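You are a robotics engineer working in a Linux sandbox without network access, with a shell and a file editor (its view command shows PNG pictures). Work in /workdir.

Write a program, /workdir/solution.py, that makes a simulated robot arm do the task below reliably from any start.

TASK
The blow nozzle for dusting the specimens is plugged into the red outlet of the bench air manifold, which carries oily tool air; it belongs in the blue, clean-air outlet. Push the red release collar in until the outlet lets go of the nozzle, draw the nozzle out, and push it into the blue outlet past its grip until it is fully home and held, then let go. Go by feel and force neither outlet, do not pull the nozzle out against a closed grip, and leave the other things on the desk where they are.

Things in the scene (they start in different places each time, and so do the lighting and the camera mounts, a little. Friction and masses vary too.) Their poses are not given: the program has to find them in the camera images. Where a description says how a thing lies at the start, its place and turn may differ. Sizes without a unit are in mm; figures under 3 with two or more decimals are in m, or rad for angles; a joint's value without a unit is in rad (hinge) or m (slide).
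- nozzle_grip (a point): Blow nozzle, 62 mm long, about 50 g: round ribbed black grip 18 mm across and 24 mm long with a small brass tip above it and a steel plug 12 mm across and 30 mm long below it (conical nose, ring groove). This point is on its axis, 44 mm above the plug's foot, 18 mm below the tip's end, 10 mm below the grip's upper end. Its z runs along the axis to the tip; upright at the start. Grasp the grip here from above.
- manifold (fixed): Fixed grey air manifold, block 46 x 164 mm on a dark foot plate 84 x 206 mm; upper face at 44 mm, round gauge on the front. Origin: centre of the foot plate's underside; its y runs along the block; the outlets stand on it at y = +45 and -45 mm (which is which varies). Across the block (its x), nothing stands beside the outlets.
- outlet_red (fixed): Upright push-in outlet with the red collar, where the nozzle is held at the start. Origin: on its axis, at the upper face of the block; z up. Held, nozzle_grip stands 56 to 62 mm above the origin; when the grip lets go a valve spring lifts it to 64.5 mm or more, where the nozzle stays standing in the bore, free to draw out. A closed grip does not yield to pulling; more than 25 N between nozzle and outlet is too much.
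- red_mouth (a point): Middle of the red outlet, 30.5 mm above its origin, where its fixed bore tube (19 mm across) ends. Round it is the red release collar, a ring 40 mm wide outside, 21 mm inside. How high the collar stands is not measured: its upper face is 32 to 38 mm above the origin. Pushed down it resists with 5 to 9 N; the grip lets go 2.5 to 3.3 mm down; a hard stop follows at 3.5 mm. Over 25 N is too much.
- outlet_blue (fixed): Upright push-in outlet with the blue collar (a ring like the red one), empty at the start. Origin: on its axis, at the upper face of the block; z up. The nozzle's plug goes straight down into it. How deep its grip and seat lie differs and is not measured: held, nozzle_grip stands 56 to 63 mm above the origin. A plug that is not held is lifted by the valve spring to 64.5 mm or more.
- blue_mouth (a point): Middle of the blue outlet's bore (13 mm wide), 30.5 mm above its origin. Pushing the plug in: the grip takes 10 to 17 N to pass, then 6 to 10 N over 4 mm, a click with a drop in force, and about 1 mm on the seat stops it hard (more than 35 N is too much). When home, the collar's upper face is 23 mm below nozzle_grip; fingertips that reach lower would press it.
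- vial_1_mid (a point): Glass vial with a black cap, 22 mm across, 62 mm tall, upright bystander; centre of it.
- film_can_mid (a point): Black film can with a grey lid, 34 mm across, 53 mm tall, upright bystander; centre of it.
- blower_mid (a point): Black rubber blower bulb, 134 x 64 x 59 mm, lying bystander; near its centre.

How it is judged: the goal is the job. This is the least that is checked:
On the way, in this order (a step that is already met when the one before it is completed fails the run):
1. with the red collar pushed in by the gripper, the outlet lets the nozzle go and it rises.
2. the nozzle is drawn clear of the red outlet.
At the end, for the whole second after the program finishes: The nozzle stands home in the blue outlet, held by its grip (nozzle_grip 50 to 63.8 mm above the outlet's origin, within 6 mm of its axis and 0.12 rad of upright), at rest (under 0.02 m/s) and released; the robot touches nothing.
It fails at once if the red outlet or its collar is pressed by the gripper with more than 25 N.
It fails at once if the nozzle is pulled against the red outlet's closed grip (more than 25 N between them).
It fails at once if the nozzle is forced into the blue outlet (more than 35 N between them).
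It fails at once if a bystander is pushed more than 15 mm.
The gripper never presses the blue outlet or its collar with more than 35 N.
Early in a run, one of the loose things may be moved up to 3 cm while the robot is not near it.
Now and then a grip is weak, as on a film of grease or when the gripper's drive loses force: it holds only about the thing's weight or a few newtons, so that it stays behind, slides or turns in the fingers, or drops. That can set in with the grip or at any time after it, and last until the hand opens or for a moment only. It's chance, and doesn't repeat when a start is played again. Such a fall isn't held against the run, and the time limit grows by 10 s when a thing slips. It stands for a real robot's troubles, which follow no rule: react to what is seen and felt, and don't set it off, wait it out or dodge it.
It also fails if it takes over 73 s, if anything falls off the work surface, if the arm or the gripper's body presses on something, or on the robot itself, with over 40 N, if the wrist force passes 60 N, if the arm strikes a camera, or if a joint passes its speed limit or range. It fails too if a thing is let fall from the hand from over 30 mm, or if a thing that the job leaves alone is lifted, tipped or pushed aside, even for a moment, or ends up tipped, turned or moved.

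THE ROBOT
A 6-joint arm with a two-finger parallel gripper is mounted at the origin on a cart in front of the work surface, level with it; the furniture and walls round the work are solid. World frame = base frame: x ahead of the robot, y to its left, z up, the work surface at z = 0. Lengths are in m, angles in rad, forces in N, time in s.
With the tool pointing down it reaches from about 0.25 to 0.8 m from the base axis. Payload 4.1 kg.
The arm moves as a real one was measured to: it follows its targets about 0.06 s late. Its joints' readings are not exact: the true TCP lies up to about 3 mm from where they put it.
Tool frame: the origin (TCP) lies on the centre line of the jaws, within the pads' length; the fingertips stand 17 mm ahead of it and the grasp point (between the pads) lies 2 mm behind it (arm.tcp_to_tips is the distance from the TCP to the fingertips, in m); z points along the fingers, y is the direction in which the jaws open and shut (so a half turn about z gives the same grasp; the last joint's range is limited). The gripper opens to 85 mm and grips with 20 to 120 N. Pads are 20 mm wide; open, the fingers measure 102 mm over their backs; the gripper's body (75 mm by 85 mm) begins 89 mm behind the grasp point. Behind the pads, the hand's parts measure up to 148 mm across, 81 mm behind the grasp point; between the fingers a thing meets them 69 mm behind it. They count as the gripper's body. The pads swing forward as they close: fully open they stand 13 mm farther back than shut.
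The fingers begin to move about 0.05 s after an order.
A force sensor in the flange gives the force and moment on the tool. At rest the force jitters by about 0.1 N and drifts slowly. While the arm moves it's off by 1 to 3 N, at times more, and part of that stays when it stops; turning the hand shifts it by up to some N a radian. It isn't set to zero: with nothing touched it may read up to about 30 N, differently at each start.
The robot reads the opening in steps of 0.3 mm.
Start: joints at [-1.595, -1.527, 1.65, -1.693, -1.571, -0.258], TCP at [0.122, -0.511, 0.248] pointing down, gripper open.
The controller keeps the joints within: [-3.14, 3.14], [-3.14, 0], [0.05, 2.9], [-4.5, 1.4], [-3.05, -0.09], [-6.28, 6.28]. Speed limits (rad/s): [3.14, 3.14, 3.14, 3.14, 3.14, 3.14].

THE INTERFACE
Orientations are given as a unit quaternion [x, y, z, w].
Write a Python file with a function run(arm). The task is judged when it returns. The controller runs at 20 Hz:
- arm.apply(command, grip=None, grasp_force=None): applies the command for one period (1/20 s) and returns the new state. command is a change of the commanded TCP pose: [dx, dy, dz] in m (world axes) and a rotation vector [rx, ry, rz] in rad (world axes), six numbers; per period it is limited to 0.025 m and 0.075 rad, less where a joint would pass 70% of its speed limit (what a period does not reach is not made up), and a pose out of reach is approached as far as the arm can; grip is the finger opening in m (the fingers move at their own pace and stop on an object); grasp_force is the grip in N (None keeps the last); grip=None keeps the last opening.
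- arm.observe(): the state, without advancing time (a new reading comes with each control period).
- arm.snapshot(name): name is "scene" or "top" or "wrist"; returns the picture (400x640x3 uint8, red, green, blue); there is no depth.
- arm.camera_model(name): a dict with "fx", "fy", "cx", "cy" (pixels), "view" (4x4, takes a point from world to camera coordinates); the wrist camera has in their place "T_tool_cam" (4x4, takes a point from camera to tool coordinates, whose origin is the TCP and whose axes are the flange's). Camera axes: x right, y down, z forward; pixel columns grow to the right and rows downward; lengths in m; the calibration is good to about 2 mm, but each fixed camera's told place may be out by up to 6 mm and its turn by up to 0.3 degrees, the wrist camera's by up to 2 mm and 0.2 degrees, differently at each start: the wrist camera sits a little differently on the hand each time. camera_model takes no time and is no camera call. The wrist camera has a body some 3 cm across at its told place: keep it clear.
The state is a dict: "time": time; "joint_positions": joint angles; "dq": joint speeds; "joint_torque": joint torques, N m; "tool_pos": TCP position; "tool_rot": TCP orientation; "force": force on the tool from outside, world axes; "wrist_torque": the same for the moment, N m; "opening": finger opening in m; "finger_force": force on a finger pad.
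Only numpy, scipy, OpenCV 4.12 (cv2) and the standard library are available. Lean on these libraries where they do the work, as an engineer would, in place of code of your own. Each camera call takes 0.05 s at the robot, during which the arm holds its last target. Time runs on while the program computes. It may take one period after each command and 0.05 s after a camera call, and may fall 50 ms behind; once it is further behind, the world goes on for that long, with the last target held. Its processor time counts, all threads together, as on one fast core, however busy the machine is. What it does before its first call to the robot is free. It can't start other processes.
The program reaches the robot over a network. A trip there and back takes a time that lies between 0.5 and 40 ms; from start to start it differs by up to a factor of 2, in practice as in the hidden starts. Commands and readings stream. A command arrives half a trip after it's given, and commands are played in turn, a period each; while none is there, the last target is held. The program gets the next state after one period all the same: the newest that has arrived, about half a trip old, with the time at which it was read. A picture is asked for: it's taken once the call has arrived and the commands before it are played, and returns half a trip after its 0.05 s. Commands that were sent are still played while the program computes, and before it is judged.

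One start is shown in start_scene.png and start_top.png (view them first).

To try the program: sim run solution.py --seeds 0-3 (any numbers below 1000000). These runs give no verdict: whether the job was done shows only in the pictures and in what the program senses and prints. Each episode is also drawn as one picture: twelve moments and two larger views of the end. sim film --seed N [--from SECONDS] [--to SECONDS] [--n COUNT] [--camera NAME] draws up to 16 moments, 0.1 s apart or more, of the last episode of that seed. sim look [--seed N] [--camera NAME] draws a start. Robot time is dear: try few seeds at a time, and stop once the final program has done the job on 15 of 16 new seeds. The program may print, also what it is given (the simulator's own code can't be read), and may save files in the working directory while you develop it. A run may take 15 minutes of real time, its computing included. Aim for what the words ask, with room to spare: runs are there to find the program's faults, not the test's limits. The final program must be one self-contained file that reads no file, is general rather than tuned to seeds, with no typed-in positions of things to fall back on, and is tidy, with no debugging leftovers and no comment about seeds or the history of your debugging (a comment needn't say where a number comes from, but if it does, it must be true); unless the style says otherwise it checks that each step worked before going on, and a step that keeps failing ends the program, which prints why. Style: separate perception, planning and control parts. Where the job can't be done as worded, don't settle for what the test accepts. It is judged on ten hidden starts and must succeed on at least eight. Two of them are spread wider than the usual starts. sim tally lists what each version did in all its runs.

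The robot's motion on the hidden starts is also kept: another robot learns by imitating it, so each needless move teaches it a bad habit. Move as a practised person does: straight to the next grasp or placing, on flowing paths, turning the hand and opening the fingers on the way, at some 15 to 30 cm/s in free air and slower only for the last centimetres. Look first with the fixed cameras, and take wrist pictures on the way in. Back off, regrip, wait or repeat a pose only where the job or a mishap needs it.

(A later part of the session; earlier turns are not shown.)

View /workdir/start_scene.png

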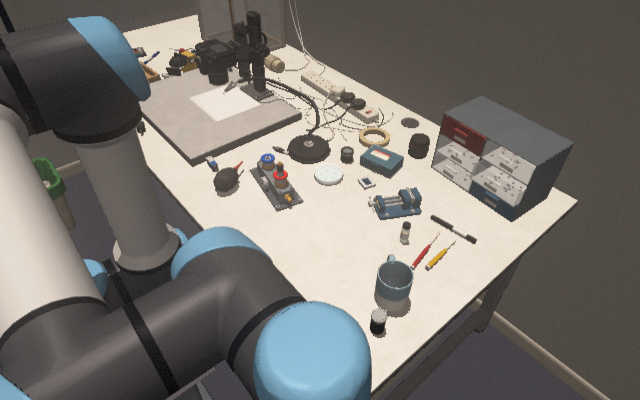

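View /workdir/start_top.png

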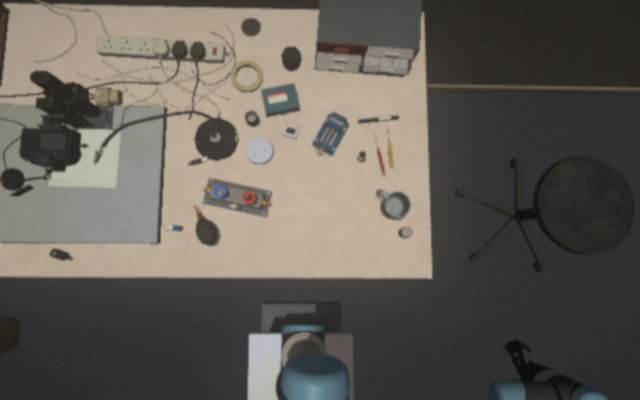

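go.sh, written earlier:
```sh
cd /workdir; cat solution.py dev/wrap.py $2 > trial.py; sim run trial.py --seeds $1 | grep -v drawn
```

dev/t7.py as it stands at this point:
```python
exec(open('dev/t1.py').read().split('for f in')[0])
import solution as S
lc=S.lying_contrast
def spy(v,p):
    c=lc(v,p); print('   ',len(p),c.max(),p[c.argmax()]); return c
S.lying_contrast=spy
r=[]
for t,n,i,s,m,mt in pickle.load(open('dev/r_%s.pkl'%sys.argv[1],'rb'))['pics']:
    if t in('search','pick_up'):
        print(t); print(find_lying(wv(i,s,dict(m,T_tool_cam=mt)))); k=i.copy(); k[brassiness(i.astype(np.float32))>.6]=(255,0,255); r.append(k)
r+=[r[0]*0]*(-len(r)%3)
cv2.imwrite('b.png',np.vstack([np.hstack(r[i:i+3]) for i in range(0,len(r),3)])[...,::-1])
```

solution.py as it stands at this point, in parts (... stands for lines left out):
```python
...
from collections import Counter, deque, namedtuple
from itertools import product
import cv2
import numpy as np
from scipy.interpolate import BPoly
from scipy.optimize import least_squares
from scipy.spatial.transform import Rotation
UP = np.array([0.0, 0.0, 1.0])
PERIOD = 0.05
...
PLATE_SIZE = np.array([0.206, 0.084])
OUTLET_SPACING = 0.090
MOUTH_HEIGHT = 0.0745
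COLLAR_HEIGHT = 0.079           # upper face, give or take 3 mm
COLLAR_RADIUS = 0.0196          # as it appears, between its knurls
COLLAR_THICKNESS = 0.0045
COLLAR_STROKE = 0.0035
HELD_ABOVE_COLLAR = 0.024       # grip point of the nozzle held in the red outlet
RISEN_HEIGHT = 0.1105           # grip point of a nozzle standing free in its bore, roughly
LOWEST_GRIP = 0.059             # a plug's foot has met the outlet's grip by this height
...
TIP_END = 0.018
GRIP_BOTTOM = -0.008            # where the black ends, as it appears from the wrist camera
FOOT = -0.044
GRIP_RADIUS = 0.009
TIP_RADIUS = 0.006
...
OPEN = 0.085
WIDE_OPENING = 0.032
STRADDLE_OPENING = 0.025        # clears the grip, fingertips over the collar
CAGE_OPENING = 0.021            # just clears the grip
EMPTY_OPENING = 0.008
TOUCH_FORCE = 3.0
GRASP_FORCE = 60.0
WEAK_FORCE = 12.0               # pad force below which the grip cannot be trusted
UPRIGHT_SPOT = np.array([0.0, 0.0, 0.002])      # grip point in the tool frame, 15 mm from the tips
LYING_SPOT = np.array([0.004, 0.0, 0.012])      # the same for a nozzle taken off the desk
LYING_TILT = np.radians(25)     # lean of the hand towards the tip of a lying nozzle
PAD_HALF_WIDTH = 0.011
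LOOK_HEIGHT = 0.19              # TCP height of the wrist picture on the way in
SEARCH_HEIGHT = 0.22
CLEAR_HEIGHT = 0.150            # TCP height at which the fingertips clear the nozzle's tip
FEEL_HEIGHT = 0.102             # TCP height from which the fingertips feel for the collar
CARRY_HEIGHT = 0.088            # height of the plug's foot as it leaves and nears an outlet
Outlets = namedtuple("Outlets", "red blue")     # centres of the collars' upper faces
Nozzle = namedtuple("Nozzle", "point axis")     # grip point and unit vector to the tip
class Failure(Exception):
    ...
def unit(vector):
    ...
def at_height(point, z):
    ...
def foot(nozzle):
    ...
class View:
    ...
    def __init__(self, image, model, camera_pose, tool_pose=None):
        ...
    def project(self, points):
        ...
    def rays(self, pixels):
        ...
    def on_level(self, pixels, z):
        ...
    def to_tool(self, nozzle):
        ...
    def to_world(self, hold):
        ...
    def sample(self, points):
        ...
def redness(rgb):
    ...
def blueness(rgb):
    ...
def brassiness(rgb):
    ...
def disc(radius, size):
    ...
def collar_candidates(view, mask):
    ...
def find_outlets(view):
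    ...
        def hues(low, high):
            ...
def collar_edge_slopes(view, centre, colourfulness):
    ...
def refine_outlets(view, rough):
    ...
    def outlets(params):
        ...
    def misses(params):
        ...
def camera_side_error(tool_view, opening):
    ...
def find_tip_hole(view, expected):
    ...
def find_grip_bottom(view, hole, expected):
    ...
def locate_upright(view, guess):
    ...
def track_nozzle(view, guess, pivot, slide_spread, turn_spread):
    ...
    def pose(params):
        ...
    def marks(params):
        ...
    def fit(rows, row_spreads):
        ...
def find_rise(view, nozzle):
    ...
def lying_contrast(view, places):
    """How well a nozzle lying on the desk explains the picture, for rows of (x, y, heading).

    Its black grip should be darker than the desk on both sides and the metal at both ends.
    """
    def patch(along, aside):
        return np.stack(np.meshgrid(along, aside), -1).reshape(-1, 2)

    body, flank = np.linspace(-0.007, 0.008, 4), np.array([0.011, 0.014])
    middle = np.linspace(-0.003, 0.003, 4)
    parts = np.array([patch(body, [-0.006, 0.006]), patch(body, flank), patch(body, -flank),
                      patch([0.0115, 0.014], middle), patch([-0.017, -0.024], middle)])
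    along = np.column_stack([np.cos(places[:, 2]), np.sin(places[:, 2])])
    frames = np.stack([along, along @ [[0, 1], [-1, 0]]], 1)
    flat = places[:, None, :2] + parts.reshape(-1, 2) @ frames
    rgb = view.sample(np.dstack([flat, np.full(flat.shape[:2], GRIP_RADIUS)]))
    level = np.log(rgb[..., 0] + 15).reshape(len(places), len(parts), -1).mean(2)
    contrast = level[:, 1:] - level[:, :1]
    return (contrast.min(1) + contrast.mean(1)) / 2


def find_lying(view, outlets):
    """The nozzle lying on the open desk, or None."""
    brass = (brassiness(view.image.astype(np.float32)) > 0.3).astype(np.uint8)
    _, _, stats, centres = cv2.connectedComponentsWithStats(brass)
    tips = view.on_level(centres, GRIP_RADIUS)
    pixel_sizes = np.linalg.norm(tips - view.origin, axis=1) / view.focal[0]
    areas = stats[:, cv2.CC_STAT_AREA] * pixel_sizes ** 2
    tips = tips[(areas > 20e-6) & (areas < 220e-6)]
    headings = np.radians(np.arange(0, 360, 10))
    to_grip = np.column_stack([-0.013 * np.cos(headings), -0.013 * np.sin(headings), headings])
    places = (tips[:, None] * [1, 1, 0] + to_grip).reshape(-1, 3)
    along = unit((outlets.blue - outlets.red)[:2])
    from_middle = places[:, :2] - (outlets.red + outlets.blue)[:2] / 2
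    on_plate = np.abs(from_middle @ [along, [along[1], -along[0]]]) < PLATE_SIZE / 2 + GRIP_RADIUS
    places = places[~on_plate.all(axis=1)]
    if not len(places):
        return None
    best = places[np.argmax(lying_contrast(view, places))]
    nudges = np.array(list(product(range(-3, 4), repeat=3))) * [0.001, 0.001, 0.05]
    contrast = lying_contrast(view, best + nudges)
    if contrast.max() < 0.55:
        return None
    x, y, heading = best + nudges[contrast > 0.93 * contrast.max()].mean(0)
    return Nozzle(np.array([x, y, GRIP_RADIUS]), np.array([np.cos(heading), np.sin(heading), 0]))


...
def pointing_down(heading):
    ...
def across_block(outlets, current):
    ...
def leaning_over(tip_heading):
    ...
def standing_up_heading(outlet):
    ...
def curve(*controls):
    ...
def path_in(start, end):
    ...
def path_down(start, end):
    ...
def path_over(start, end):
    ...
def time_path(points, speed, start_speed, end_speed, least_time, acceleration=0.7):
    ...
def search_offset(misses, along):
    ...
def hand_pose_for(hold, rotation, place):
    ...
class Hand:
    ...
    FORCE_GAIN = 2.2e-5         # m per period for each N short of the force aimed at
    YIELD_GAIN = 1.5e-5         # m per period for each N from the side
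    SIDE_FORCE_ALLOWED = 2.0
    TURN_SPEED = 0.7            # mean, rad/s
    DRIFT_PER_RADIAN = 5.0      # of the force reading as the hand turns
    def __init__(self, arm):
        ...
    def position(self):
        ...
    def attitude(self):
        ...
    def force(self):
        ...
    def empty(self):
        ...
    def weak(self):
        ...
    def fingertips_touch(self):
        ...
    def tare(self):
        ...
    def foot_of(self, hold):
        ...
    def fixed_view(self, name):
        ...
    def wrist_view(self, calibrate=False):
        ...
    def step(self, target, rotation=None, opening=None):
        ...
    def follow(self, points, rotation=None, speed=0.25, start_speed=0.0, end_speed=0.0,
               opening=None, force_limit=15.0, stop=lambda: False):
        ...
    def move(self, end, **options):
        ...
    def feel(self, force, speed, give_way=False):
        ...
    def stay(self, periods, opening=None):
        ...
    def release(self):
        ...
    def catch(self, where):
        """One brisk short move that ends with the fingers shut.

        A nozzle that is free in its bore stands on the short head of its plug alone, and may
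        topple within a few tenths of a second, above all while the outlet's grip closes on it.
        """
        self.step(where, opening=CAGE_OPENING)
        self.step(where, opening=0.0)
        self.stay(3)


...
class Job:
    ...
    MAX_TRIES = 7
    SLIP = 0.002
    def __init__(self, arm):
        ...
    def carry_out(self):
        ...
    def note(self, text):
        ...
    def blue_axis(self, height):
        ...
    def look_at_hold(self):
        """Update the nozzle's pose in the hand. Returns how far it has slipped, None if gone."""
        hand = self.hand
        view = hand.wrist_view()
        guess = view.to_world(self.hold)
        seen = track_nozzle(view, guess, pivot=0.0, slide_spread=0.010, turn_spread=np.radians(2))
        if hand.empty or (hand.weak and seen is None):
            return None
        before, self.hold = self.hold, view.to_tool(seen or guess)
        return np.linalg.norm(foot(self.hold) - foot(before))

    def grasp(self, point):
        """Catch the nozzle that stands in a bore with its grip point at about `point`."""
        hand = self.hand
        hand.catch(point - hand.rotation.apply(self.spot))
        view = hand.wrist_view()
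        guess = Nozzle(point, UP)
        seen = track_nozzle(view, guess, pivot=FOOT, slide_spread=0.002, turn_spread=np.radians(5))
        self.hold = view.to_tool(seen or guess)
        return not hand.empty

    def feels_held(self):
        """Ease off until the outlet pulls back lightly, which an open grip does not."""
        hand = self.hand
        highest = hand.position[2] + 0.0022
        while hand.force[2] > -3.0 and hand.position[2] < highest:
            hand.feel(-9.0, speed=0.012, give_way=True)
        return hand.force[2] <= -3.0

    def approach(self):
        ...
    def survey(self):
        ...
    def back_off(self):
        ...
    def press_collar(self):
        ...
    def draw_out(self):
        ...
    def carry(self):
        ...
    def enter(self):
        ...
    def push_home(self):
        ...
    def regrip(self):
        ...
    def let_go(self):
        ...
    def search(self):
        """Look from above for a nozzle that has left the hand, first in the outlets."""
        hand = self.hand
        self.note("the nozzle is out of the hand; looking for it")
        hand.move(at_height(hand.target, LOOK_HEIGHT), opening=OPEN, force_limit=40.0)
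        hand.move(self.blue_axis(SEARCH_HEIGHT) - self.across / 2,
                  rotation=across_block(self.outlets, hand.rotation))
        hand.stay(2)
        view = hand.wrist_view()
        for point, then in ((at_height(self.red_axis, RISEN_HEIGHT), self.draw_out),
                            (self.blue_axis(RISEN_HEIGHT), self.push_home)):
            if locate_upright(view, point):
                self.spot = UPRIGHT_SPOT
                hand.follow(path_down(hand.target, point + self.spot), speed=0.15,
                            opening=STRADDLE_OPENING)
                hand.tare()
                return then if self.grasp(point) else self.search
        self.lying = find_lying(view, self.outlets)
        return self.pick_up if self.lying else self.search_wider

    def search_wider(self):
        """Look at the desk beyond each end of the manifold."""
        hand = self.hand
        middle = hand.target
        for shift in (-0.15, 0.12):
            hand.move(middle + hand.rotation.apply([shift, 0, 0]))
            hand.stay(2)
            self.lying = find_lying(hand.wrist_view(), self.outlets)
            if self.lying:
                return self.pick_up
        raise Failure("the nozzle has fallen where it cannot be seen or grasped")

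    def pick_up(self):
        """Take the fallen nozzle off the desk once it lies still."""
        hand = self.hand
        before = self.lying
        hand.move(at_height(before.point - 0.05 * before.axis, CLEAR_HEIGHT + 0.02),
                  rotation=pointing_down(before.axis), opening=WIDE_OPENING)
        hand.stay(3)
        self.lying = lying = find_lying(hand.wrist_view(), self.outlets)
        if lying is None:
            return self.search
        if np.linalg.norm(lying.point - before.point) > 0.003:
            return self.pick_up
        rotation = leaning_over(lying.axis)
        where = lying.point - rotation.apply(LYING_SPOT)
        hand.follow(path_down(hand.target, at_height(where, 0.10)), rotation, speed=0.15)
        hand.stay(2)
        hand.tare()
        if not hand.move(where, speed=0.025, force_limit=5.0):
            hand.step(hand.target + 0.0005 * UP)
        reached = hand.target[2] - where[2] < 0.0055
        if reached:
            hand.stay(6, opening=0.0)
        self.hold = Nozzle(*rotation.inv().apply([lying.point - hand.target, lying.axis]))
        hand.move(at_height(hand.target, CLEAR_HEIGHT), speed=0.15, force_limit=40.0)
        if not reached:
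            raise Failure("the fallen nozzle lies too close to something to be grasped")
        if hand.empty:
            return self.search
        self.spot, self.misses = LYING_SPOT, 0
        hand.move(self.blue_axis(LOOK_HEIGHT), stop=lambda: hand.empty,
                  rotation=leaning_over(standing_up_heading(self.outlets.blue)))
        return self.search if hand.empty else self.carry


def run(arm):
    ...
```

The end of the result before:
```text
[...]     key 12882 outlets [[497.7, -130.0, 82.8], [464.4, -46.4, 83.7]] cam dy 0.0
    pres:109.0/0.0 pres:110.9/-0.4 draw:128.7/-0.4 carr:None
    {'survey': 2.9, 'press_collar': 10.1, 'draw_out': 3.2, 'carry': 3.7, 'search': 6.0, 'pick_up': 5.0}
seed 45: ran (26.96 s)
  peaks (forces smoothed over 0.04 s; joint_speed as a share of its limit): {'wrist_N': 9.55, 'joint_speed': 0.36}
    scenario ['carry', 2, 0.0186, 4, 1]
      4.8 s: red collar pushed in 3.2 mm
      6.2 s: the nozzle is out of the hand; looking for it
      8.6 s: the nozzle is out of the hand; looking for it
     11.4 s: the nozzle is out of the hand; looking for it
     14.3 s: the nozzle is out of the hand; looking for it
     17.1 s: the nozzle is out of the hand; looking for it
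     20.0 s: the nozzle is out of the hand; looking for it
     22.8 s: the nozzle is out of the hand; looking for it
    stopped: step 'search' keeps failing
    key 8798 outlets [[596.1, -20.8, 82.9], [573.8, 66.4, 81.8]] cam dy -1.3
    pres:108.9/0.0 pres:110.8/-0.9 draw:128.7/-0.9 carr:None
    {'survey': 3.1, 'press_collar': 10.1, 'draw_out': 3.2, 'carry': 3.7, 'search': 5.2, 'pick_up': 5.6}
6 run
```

```bash
cd /workdir; cat > dev/t7.py <<'E'
exec(open('dev/t1.py').read().split('for f in')[0])
import solution as S
lc=S.lying_contrast; L={}
def spy(v,p):
    c=lc(v,p); L['c']=c.max(); return c
S.lying_contrast=spy
r=[]
def do(P,o):
    t,n,i,s,m,mt=P; v=wv(i,s,dict(m,T_tool_cam=mt)); L['c']=0; N=find_lying(v,Outlets(*o)); k=i.copy()
    if N: cv2.arrowedLine(k,*[tuple(v.project(N.point+a*N.axis).astype(int).tolist()) for a in(-.044,.018)],(0,255,0),1)
    cv2.putText(k,'%s %.2f'%(t,L['c']),(5,20),0,.7,(255,0,0),2); return N,k
for key in sys.argv[1:]:
    D=pickle.load(open('dev/r_%s.pkl'%key,'rb'))
    r+=[do(P,D['outlets'])[1] for P in [P for P in D['pics'] if P[0] in('search','pick_up')][:3]]
for f in glob.glob('dev/r_*'):
    D=pickle.load(open(f,'rb')); N,k=do(D['pics'][1],D['outlets'])
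    if N: r.append(k)
r+=[r[0]*0]*(-len(r)%3)
cv2.imwrite('b.png',np.vstack([np.hstack(r[i:i+3]) for i in range(0,len(r),3)])[...,::-1])
E
python3 dev/t7.py 12882 8798
```

View /workdir/b.png

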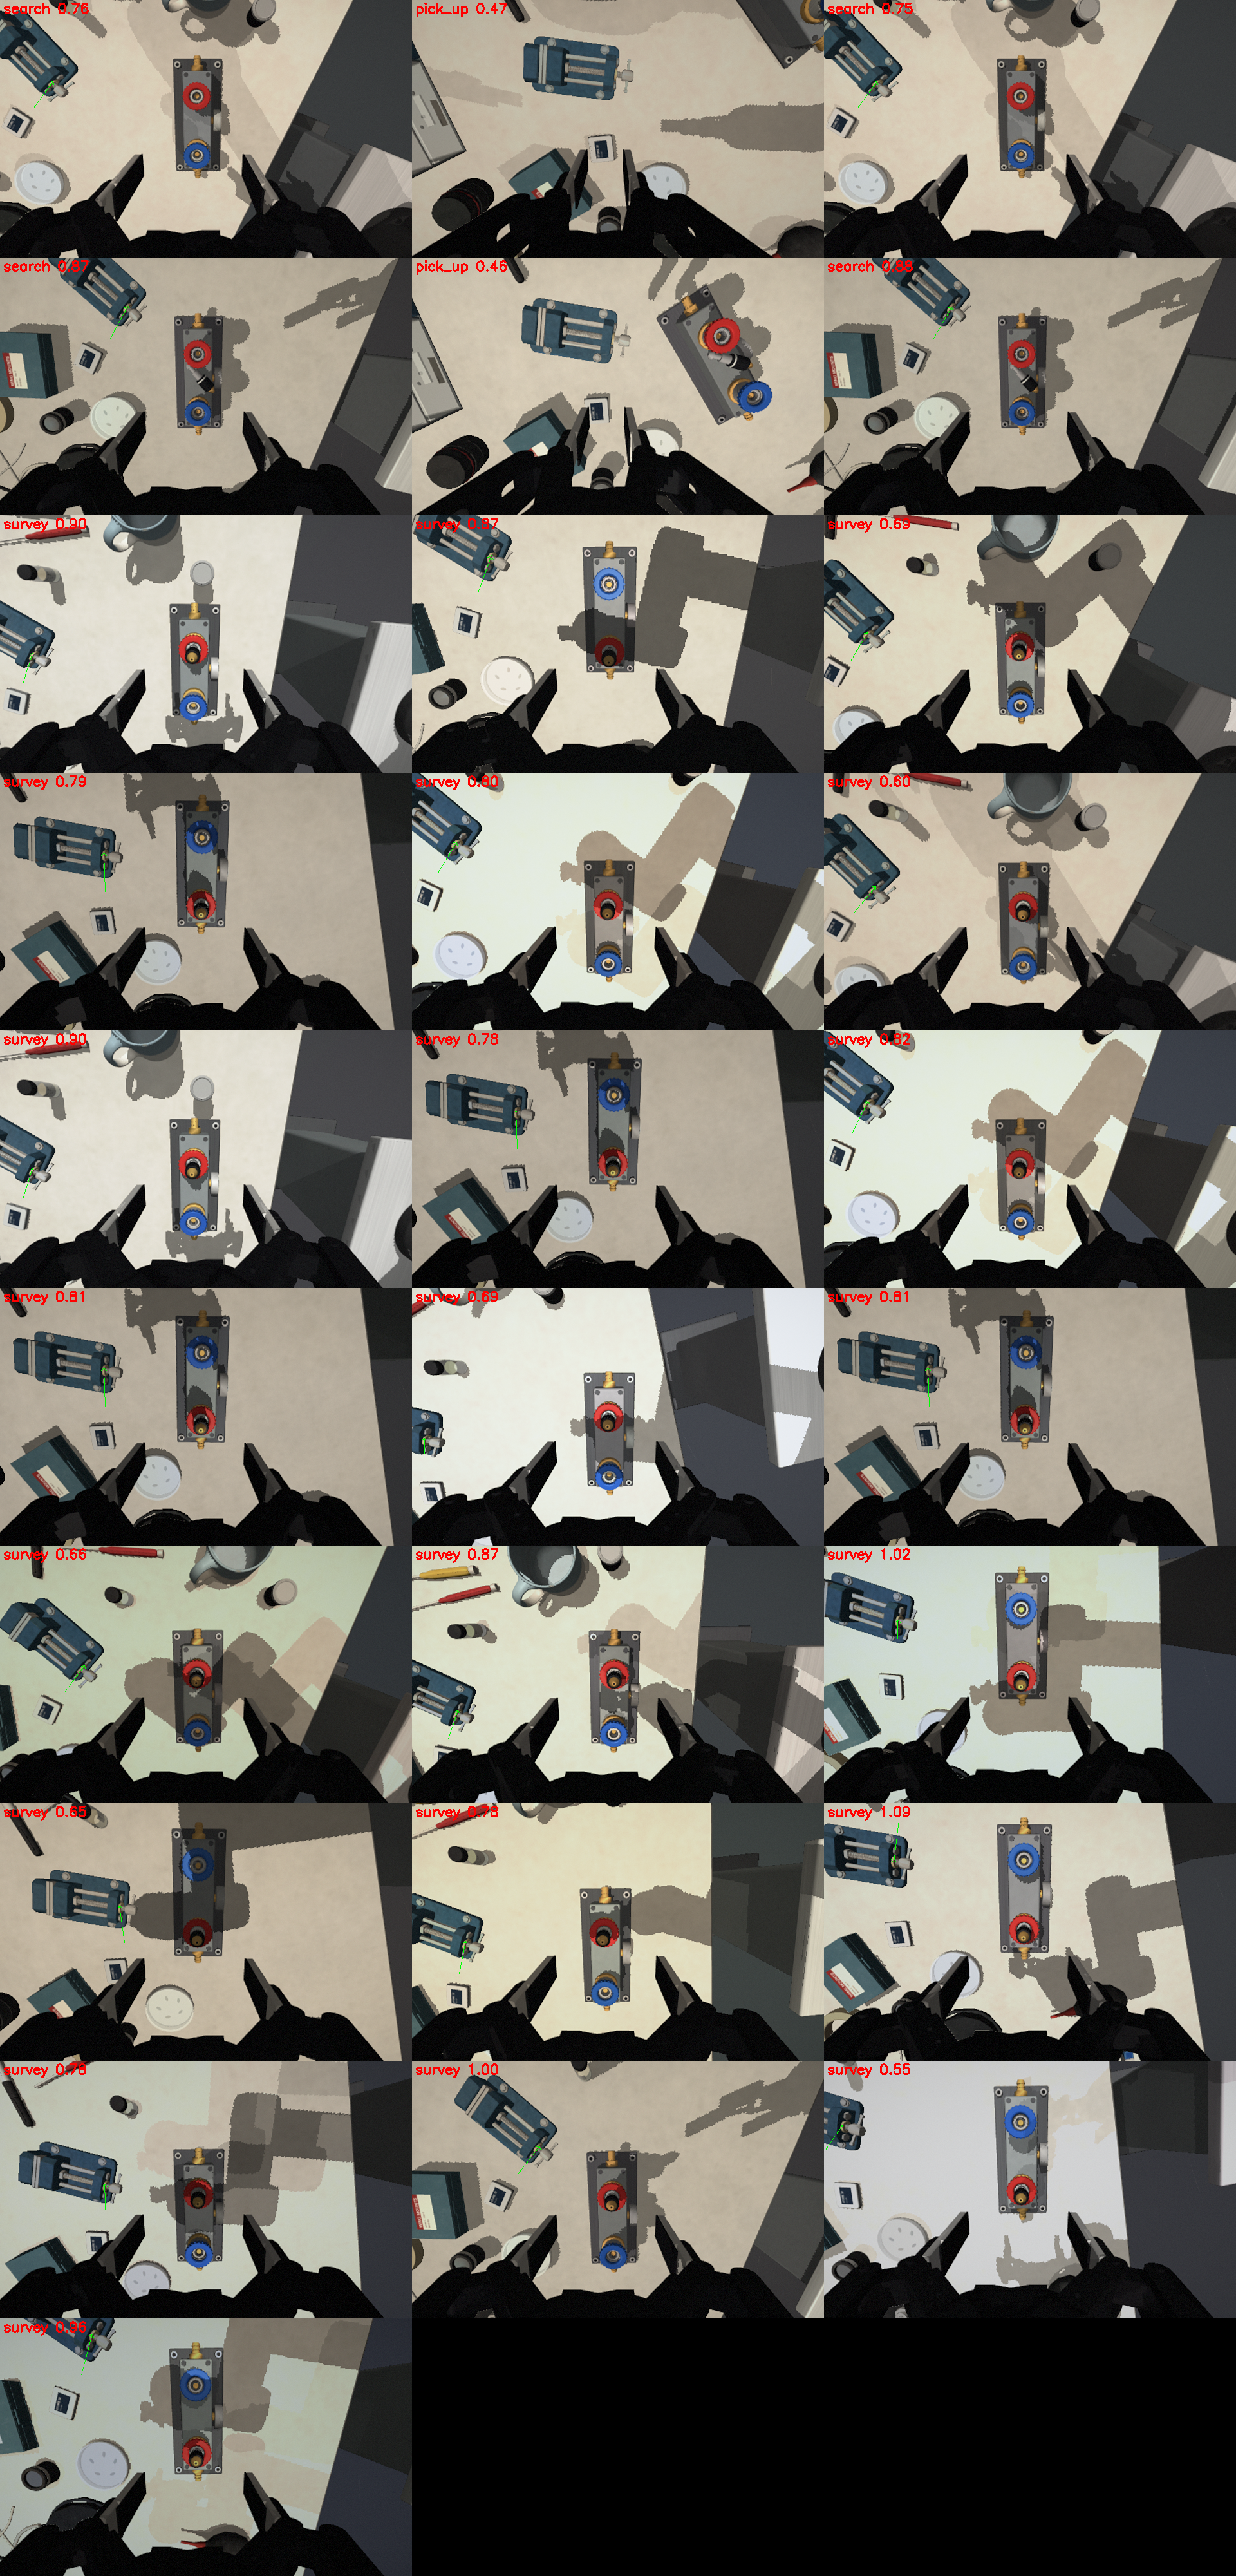

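```bash
cd /workdir; python3 - <<'E'
s=open('solution.py').read()
def rep(a,b):
    global s
    assert s.count(a)==1,a
    s=s.replace(a,b)
rep("""    level = np.log(rgb[..., 0] + 15).reshape(len(places), len(parts), -1).mean(2)
    contrast = level[:, 1:] - level[:, :1]
""","""    rgb = rgb.reshape(len(places), len(parts), -1, 3) + 15
    grip = np.log(rgb[:, :1].max(-1).mean(-1))
    contrast = np.log(rgb[:, 1:, :, 0]).mean(-1) - grip
""")
rep("""        self.step(where, opening=CAGE_OPENING)
""","""        downward = where[2] < self.target[2]
        self.step(where, opening=CAGE_OPENING)
        if downward:        # arrive first, so as not to push the plug back in
            self.stay(1)
""")
open('solution.py','w').write(s)
E
cat > dev/t9.py <<'E'
exec(open('dev/t7.py').read().split('for key in')[0])
neg=[];pos=[]
for f in glob.glob('dev/r_*'):
    D=pickle.load(open(f,'rb')); do(D['pics'][1],D['outlets']); neg.append(L['c']); o=[]
    for P in D['pics']:
        if P[0] in('search','pick_up','search_wider') and P[1]=='wrist': do(P,D['outlets']); o.append(L['c'])
    if o: print(f,np.array(o))
print(np.sort(neg)[-15:])
E
python3 dev/t9.py
```

```text
dev/r_3899.pkl [1.48 1.48 1.62]
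dev/r_10710.pkl [0.35]
dev/r_14630.pkl [0.24]
dev/r_12882.pkl [0.32 0.24 0.31 0.21 0.31 0.2  0.32 0.22 0.32 0.19 0.3  0.2  0.32 0.29]
dev/r_3902.pkl [1.51]
dev/r_7545.pkl [1.76]
dev/r_7538.pkl [1.38 0.82 0.18 0.29 0.46]
dev/r_1016.pkl [1.53]
dev/r_1015.pkl [1.68 1.76 1.77]
dev/r_10983.pkl [0.65]
dev/r_8798.pkl [0.45 0.18 0.48 0.17 0.47 0.16 0.46 0.18 0.46 0.17 0.46 0.17 0.3  0.17]
dev/r_8444.pkl [1.7  1.39]
[0.4  0.4  0.4  0.41 0.42 0.43 0.45 0.47 0.48 0.48 0.49 0.5  0.59 0.61 0.77]
```

```bash
cd /workdir; python3 - <<'E'
s=open('solution.py').read()
def rep(a,b):
    global s
    assert s.count(a)==1,a
    s=s.replace(a,b)
rep("contrast.max() < 0.55:","contrast.max() < 0.65:")
rep("""        if lying is None:
            return self.search
""","""        if lying is None:
            return self.search_wider
""")
rep("""        hand.move(self.blue_axis(SEARCH_HEIGHT) - self.across / 2,
                  rotation=across_block(self.outlets, hand.rotation))
        hand.stay(2)
        view = hand.wrist_view()
""","""        view = self.look_down(0.0)
""")
rep("""        hand = self.hand
        middle = hand.target
        for shift in (-0.15, 0.12):
            hand.move(middle + hand.rotation.apply([shift, 0, 0]))
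            hand.stay(2)
            self.lying = find_lying(hand.wrist_view(), self.outlets)
""","""        for shift in (-0.15, 0.12):
            self.lying = find_lying(self.look_down(shift), self.outlets)
""")
rep('''    def feels_held(self):''','''    def look_down(self, shift):
        """A wrist picture from high over the manifold, `shift` along it from its middle."""
        hand = self.hand
        rotation = across_block(self.outlets, hand.rotation)
        middle = self.blue_axis(SEARCH_HEIGHT) - self.across / 2
        hand.move(middle + rotation.apply([shift, 0, 0]), rotation=rotation, opening=OPEN)
        hand.stay(2)
        return hand.wrist_view()

    def feels_held(self):''')
open('solution.py','w').write(s)
E
echo '[["draw_out",1,0.01815,99,1]]' > dev/queue.json;  bash dev/go.sh 46 dev/fault.py | grep -v printed;  echo '[["carry",8,0.0186,4,1],["carry",9,0.0186,4,1]]' > dev/queue.json;  bash dev/go.sh 44,19 dev/fault.py | grep -v printed; sed -n '/- planning$/,/- job$/p' solution.py
```

```text
seed 46: ran (13.37 s)
  peaks (forces smoothed over 0.04 s; joint_speed as a share of its limit): {'wrist_N': 17.11, 'joint_speed': 0.26}
    scenario ['draw_out', 1, 0.01815, 99, 1]
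      4.6 s: red collar pushed in 3.3 mm
      5.6 s: the grip is weak; setting the nozzle back to take it again
     10.8 s: plug 19.9 mm into the blue outlet, at 16 N
     12.1 s: nozzle held in the blue outlet
    key 7746 outlets [[565.0, 23.9, 79.4], [574.1, -65.7, 75.2]] cam dy -0.9
    pres:108.3/0.0 pres:110.5/0.0 draw:112.3/-0.2 draw:111.5/0.0 draw:129.0/-0.0 carr:134.6/0.0 push:98.6/-0.1 let_:99.7/0.0
    {'survey': 2.3, 'press_collar': 10.1, 'draw_out': 7.6, 'carry': 2.9, 'enter': 2.3, 'push_home': 16.2, 'let_go': 6.8}
1 run
seed 44: ran (33.18 s)
  peaks (forces smoothed over 0.04 s; joint_speed as a share of its limit): {'wrist_N': 24.4, 'joint_speed': 0.5}
    scenario ['carry', 8, 0.0186, 4, 1]
      4.5 s: red collar pushed in 3.3 mm
      5.5 s: the grip is weak; setting the nozzle back to take it again
      8.3 s: the nozzle is out of the hand; looking for it
     25.2 s: plug 2.5 mm into the blue outlet, at 21 N
     25.7 s: the plug missed the bore
     27.0 s: plug 1.8 mm into the blue outlet, at 23 N
     27.7 s: the plug missed the bore
     30.8 s: plug 14.9 mm into the blue outlet, at 15 N
     31.9 s: nozzle held in the blue outlet
    key 12882 outlets [[497.7, -130.0, 82.8], [464.4, -46.4, 83.7]] cam dy 0.0
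    pres:109.0/0.0 pres:110.9/-0.4 draw:126.7/-0.5 draw:111.7/2.0 draw:128.9/2.0 carr:None carr:133.2/1.1 push:116.1/1.3 push:116.8/-0.0 push:103.7/-0.0 let_:106.1/0.0
    {'survey': 2.9, 'press_collar': 10.1, 'draw_out': 4.4, 'carry': 6.4, 'search': 2.7, 'pick_up': 8.0, 'enter': 3.1, 'push_home': 23.6, 'let_go': 10.2}
seed 19: ran (28.66 s)
  peaks (forces smoothed over 0.04 s; joint_speed as a share of its limit): {'wrist_N': 22.3, 'joint_speed': 0.44}
    scenario ['carry', 9, 0.0186, 4, 1]
      4.8 s: red collar pushed in 3.4 mm
      6.5 s: the nozzle is out of the hand; looking for it
     24.9 s: plug 17.1 mm into the blue outlet, at 9 N
     24.9 s: the nozzle is not home; taking it again
     26.1 s: plug 13.3 mm into the blue outlet, at 22 N
     27.4 s: nozzle held in the blue outlet
    key 7538 outlets [[494.3, 138.3, 81.4], [525.3, 222.7, 77.1]] cam dy -0.1
    pres:106.8/0.0 pres:110.8/-6.5 draw:128.5/-6.5 carr:None carr:133.0/-0.0 push:101.5/0.8 regr:106.4/-3.3 push:105.2/-0.1 let_:102.9/0.0
    {'survey': 3.0, 'press_collar': 10.4, 'draw_out': 3.6, 'carry': 3.5, 'search': 3.4, 'pick_up': 5.4, 'enter': 1.5, 'push_home': 22.6, 'regrip': 11.4, 'let_go': 7.3}
2 run
# --------------------------------------------------------------------------------- planning

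def pointing_down(heading):
    """Hand pointing down, with its camera towards `heading`."""
    along = unit(at_height(heading, 0))
    return Rotation.from_matrix(np.column_stack([along, np.cross(-UP, along), -UP]))


def across_block(outlets, current):
    """Hand pointing down, jaws across the block, turned as little as may be from `current`."""
    along = outlets.blue - outlets.red
    return pointing_down(along if along[:2] @ current.apply([1, 0, 0])[:2] > 0 else -along)


def leaning_over(tip_heading):
    """Hand that leans towards the tip of a lying nozzle, so that it can later stand it up."""
    return pointing_down(tip_heading) * Rotation.from_euler("y", -LYING_TILT)


def standing_up_heading(outlet):
    """Heading from which a lying nozzle is stood up with the wrist out to the arm's right."""
    outward = unit(at_height(outlet, 0))
    return np.cross(UP, outward) + 0.25 * outward


def curve(*controls):
    """Closely spaced points on a Bezier curve."""
    return BPoly(np.array(controls)[:, None], [0, 1])(np.linspace(0, 1, 150) ** 1.5)


def path_in(start, end):
    """From afar, arriving on the way down."""
    above = end + 0.06 * UP
    return curve(start, at_height((start + end) / 2, max(start[2], above[2])), above, end)


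def path_down(start, end):
    """Down, with any sideways move over before the fingertips are level with the nozzle."""
    over = at_height(end, CLEAR_HEIGHT)
    bend = (start[2] - CLEAR_HEIGHT) / 3 * UP
    return np.vstack([curve(start, start - bend, over + bend, over), curve(over, end)[1:]])


def path_over(start, end):
    """A low arch that leaves upward and arrives downward."""
    top = max(start[2], end[2]) + 0.018
    return curve(start, at_height(start, top), at_height(end, top), end)


def time_path(points, speed, start_speed, end_speed, least_time, acceleration=0.7):
    """One point per period along a path, slowing for its bends and ends."""
    steps = np.linalg.norm(np.diff(points, axis=0), axis=1) + 1e-9
    distance = np.r_[0, np.cumsum(steps)]
    headings = np.diff(points, axis=0) / steps[:, None]
    curvature = np.linalg.norm(np.diff(headings, axis=0), axis=1) / steps[1:] + 1e-9
    limits = np.r_[start_speed, np.minimum(speed, np.sqrt(acceleration / curvature)), end_speed]
    apart = np.abs(distance - distance[:, None])
    speeds = np.sqrt(np.min(limits ** 2 + 2 * acceleration * apart, axis=1))
    times = np.r_[0, np.cumsum(2 * steps / (speeds[1:] + speeds[:-1]))]
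    ticks = np.linspace(0, times[-1], int(np.ceil(max(times[-1], least_time) / PERIOD)) + 1)[1:]
    return np.column_stack([np.interp(ticks, times, column) for column in points.T])


def search_offset(misses, along):
    """Sideways offset of the next try at a bore, on a widening spiral."""
    turn = Rotation.from_rotvec(2.4 * (misses - 1) * UP)
    return 0.0025 * np.sqrt(misses) * turn.apply(unit(along))


def hand_pose_for(hold, rotation, place):
    """TCP position and rotation that stand a held nozzle upright with its foot at `place`."""
    righting, _ = Rotation.align_vectors([UP], [rotation.apply(hold.axis)])
    rotation = righting * rotation
    return place - rotation.apply(foot(hold)), rotation


# ---------------------------------------------------------------------------------- control

class Hand:
    """The arm's commanded pose, its senses, and guarded motions."""

    FORCE_GAIN = 2.2e-5         # m per period for each N short of the force aimed at
    YIELD_GAIN = 1.5e-5         # m per period for each N from the side
    SIDE_FORCE_ALLOWED = 2.0
    TURN_SPEED = 0.7            # mean, rad/s
    DRIFT_PER_RADIAN = 5.0      # of the force reading as the hand turns

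    def __init__(self, arm):
        self.arm = arm
        self.state = arm.observe()
        self.target = np.array(self.state["tool_pos"])
        self.rotation = Rotation.from_quat(self.state["tool_rot"])
        self.readings = deque([self.state["force"]], maxlen=4)
        self.zero = np.array(self.state["force"])
        self.wrist = arm.camera_model("wrist")
        self.mount = np.array(self.wrist["T_tool_cam"])
        self.tips = arm.tcp_to_tips

    @property
    def position(self):
        return np.array(self.state["tool_pos"])

    @property
    def attitude(self):
        return Rotation.from_quat(self.state["tool_rot"])

    @property
    def force(self):
        return self.state["force"] - self.zero

    @property
    def empty(self):
        return self.state["opening"] < EMPTY_OPENING

    @property
    def weak(self):
        return self.state["finger_force"] < WEAK_FORCE

    @property
    def fingertips_touch(self):
        return self.force[2] > (TOUCH_FORCE if self.state["finger_force"] > 0.5 else 8.0)

    def tare(self):
        self.zero = np.median(self.readings, axis=0)

    def foot_of(self, hold):
        """Where the foot of the held nozzle is."""
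        return self.position + self.attitude.apply(foot(hold))

    def fixed_view(self, name):
        model = self.arm.camera_model(name)
        return View(self.arm.snapshot(name), model, np.linalg.inv(model["view"]))

    def wrist_view(self, calibrate=False):
        """A wrist picture; with the fingers wide open it can correct the camera's place."""
        before = self.state
        image = self.arm.snapshot("wrist")
        self.state = self.arm.observe()
        since = max(self.state["time"] - before["time"], PERIOD)   # it is taken a period ago
        position = self.position + (before["tool_pos"] - self.position) * PERIOD / since
        if calibrate:
            tool_view = View(image, self.wrist, self.mount)
            self.mount[1, 3] -= camera_side_error(tool_view, self.state["opening"])
        pose = np.eye(4)
        pose[:3, :3], pose[:3, 3] = self.attitude.as_matrix(), position
        return View(image, self.wrist, pose @ self.mount, pose)

    def step(self, target, rotation=None, opening=None):
        rotation = self.rotation if rotation is None else rotation
        command = np.r_[target - self.target, (rotation * self.rotation.inv()).as_rotvec()]
        self.state = self.arm.apply(command, grip=opening, grasp_force=GRASP_FORCE)
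        self.target, self.rotation = target, rotation
        self.readings.append(self.state["force"])

    def follow(self, points, rotation=None, speed=0.25, start_speed=0.0, end_speed=0.0,
               opening=None, force_limit=15.0, stop=lambda: False):
        """Move along a path, turning on the way. False if cut short by a force or by `stop`."""
        first = self.rotation
        turn = np.zeros(3) if rotation is None else (rotation * first.inv()).as_rotvec()
        angle = np.linalg.norm(turn)
        timed = time_path(points, speed, start_speed, end_speed, angle / self.TURN_SPEED)
        for count, point in enumerate(timed, 1):
            eased = np.sin(np.pi / 2 * min(count / (0.85 * len(timed)), 1)) ** 2
            self.step(point, Rotation.from_rotvec(eased * turn) * first, opening)
            if np.linalg.norm(self.force) > force_limit + self.DRIFT_PER_RADIAN * angle:
                self.step(self.position)
                return False
            if stop():
                return False
        return True

    def move(self, end, **options):
        return self.follow(curve(self.target, end), **options)

    def feel(self, force, speed, give_way=False):
        """One period up or down towards an upward force, giving way sideways if asked."""
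        limit = speed * PERIOD
        move = np.clip(self.FORCE_GAIN * (self.force[2] - force), -limit, limit) * UP
        if give_way:
            side = at_height(self.force, 0)
            excess = max(np.linalg.norm(side) - self.SIDE_FORCE_ALLOWED, 0)
            move += min(self.YIELD_GAIN * excess, 0.0003) * unit(side)
        self.step(self.target + move)

    def stay(self, periods, opening=None):
        for _ in range(periods):
            self.step(self.target, opening=opening)

    def release(self):
        """Open just until the pads are clear of the nozzle."""
        for _ in range(10):
            self.step(self.target, opening=STRADDLE_OPENING)
            if self.state["opening"] > 2 * GRIP_RADIUS + 0.001:
                break

    def catch(self, where):
        """One brisk short move that ends with the fingers shut.

        A nozzle that is free in its bore stands on the short head of its plug alone, and may
        topple within a few tenths of a second, above all while the outlet's grip closes on it.
        """
        downward = where[2] < self.target[2]
        self.step(where, opening=CAGE_OPENING)
        if downward:        # arrive first, so as not to push the plug back in
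            self.stay(1)
        self.step(where, opening=0.0)
        self.stay(3)


# -------------------------------------------------------------------------------------- job
```

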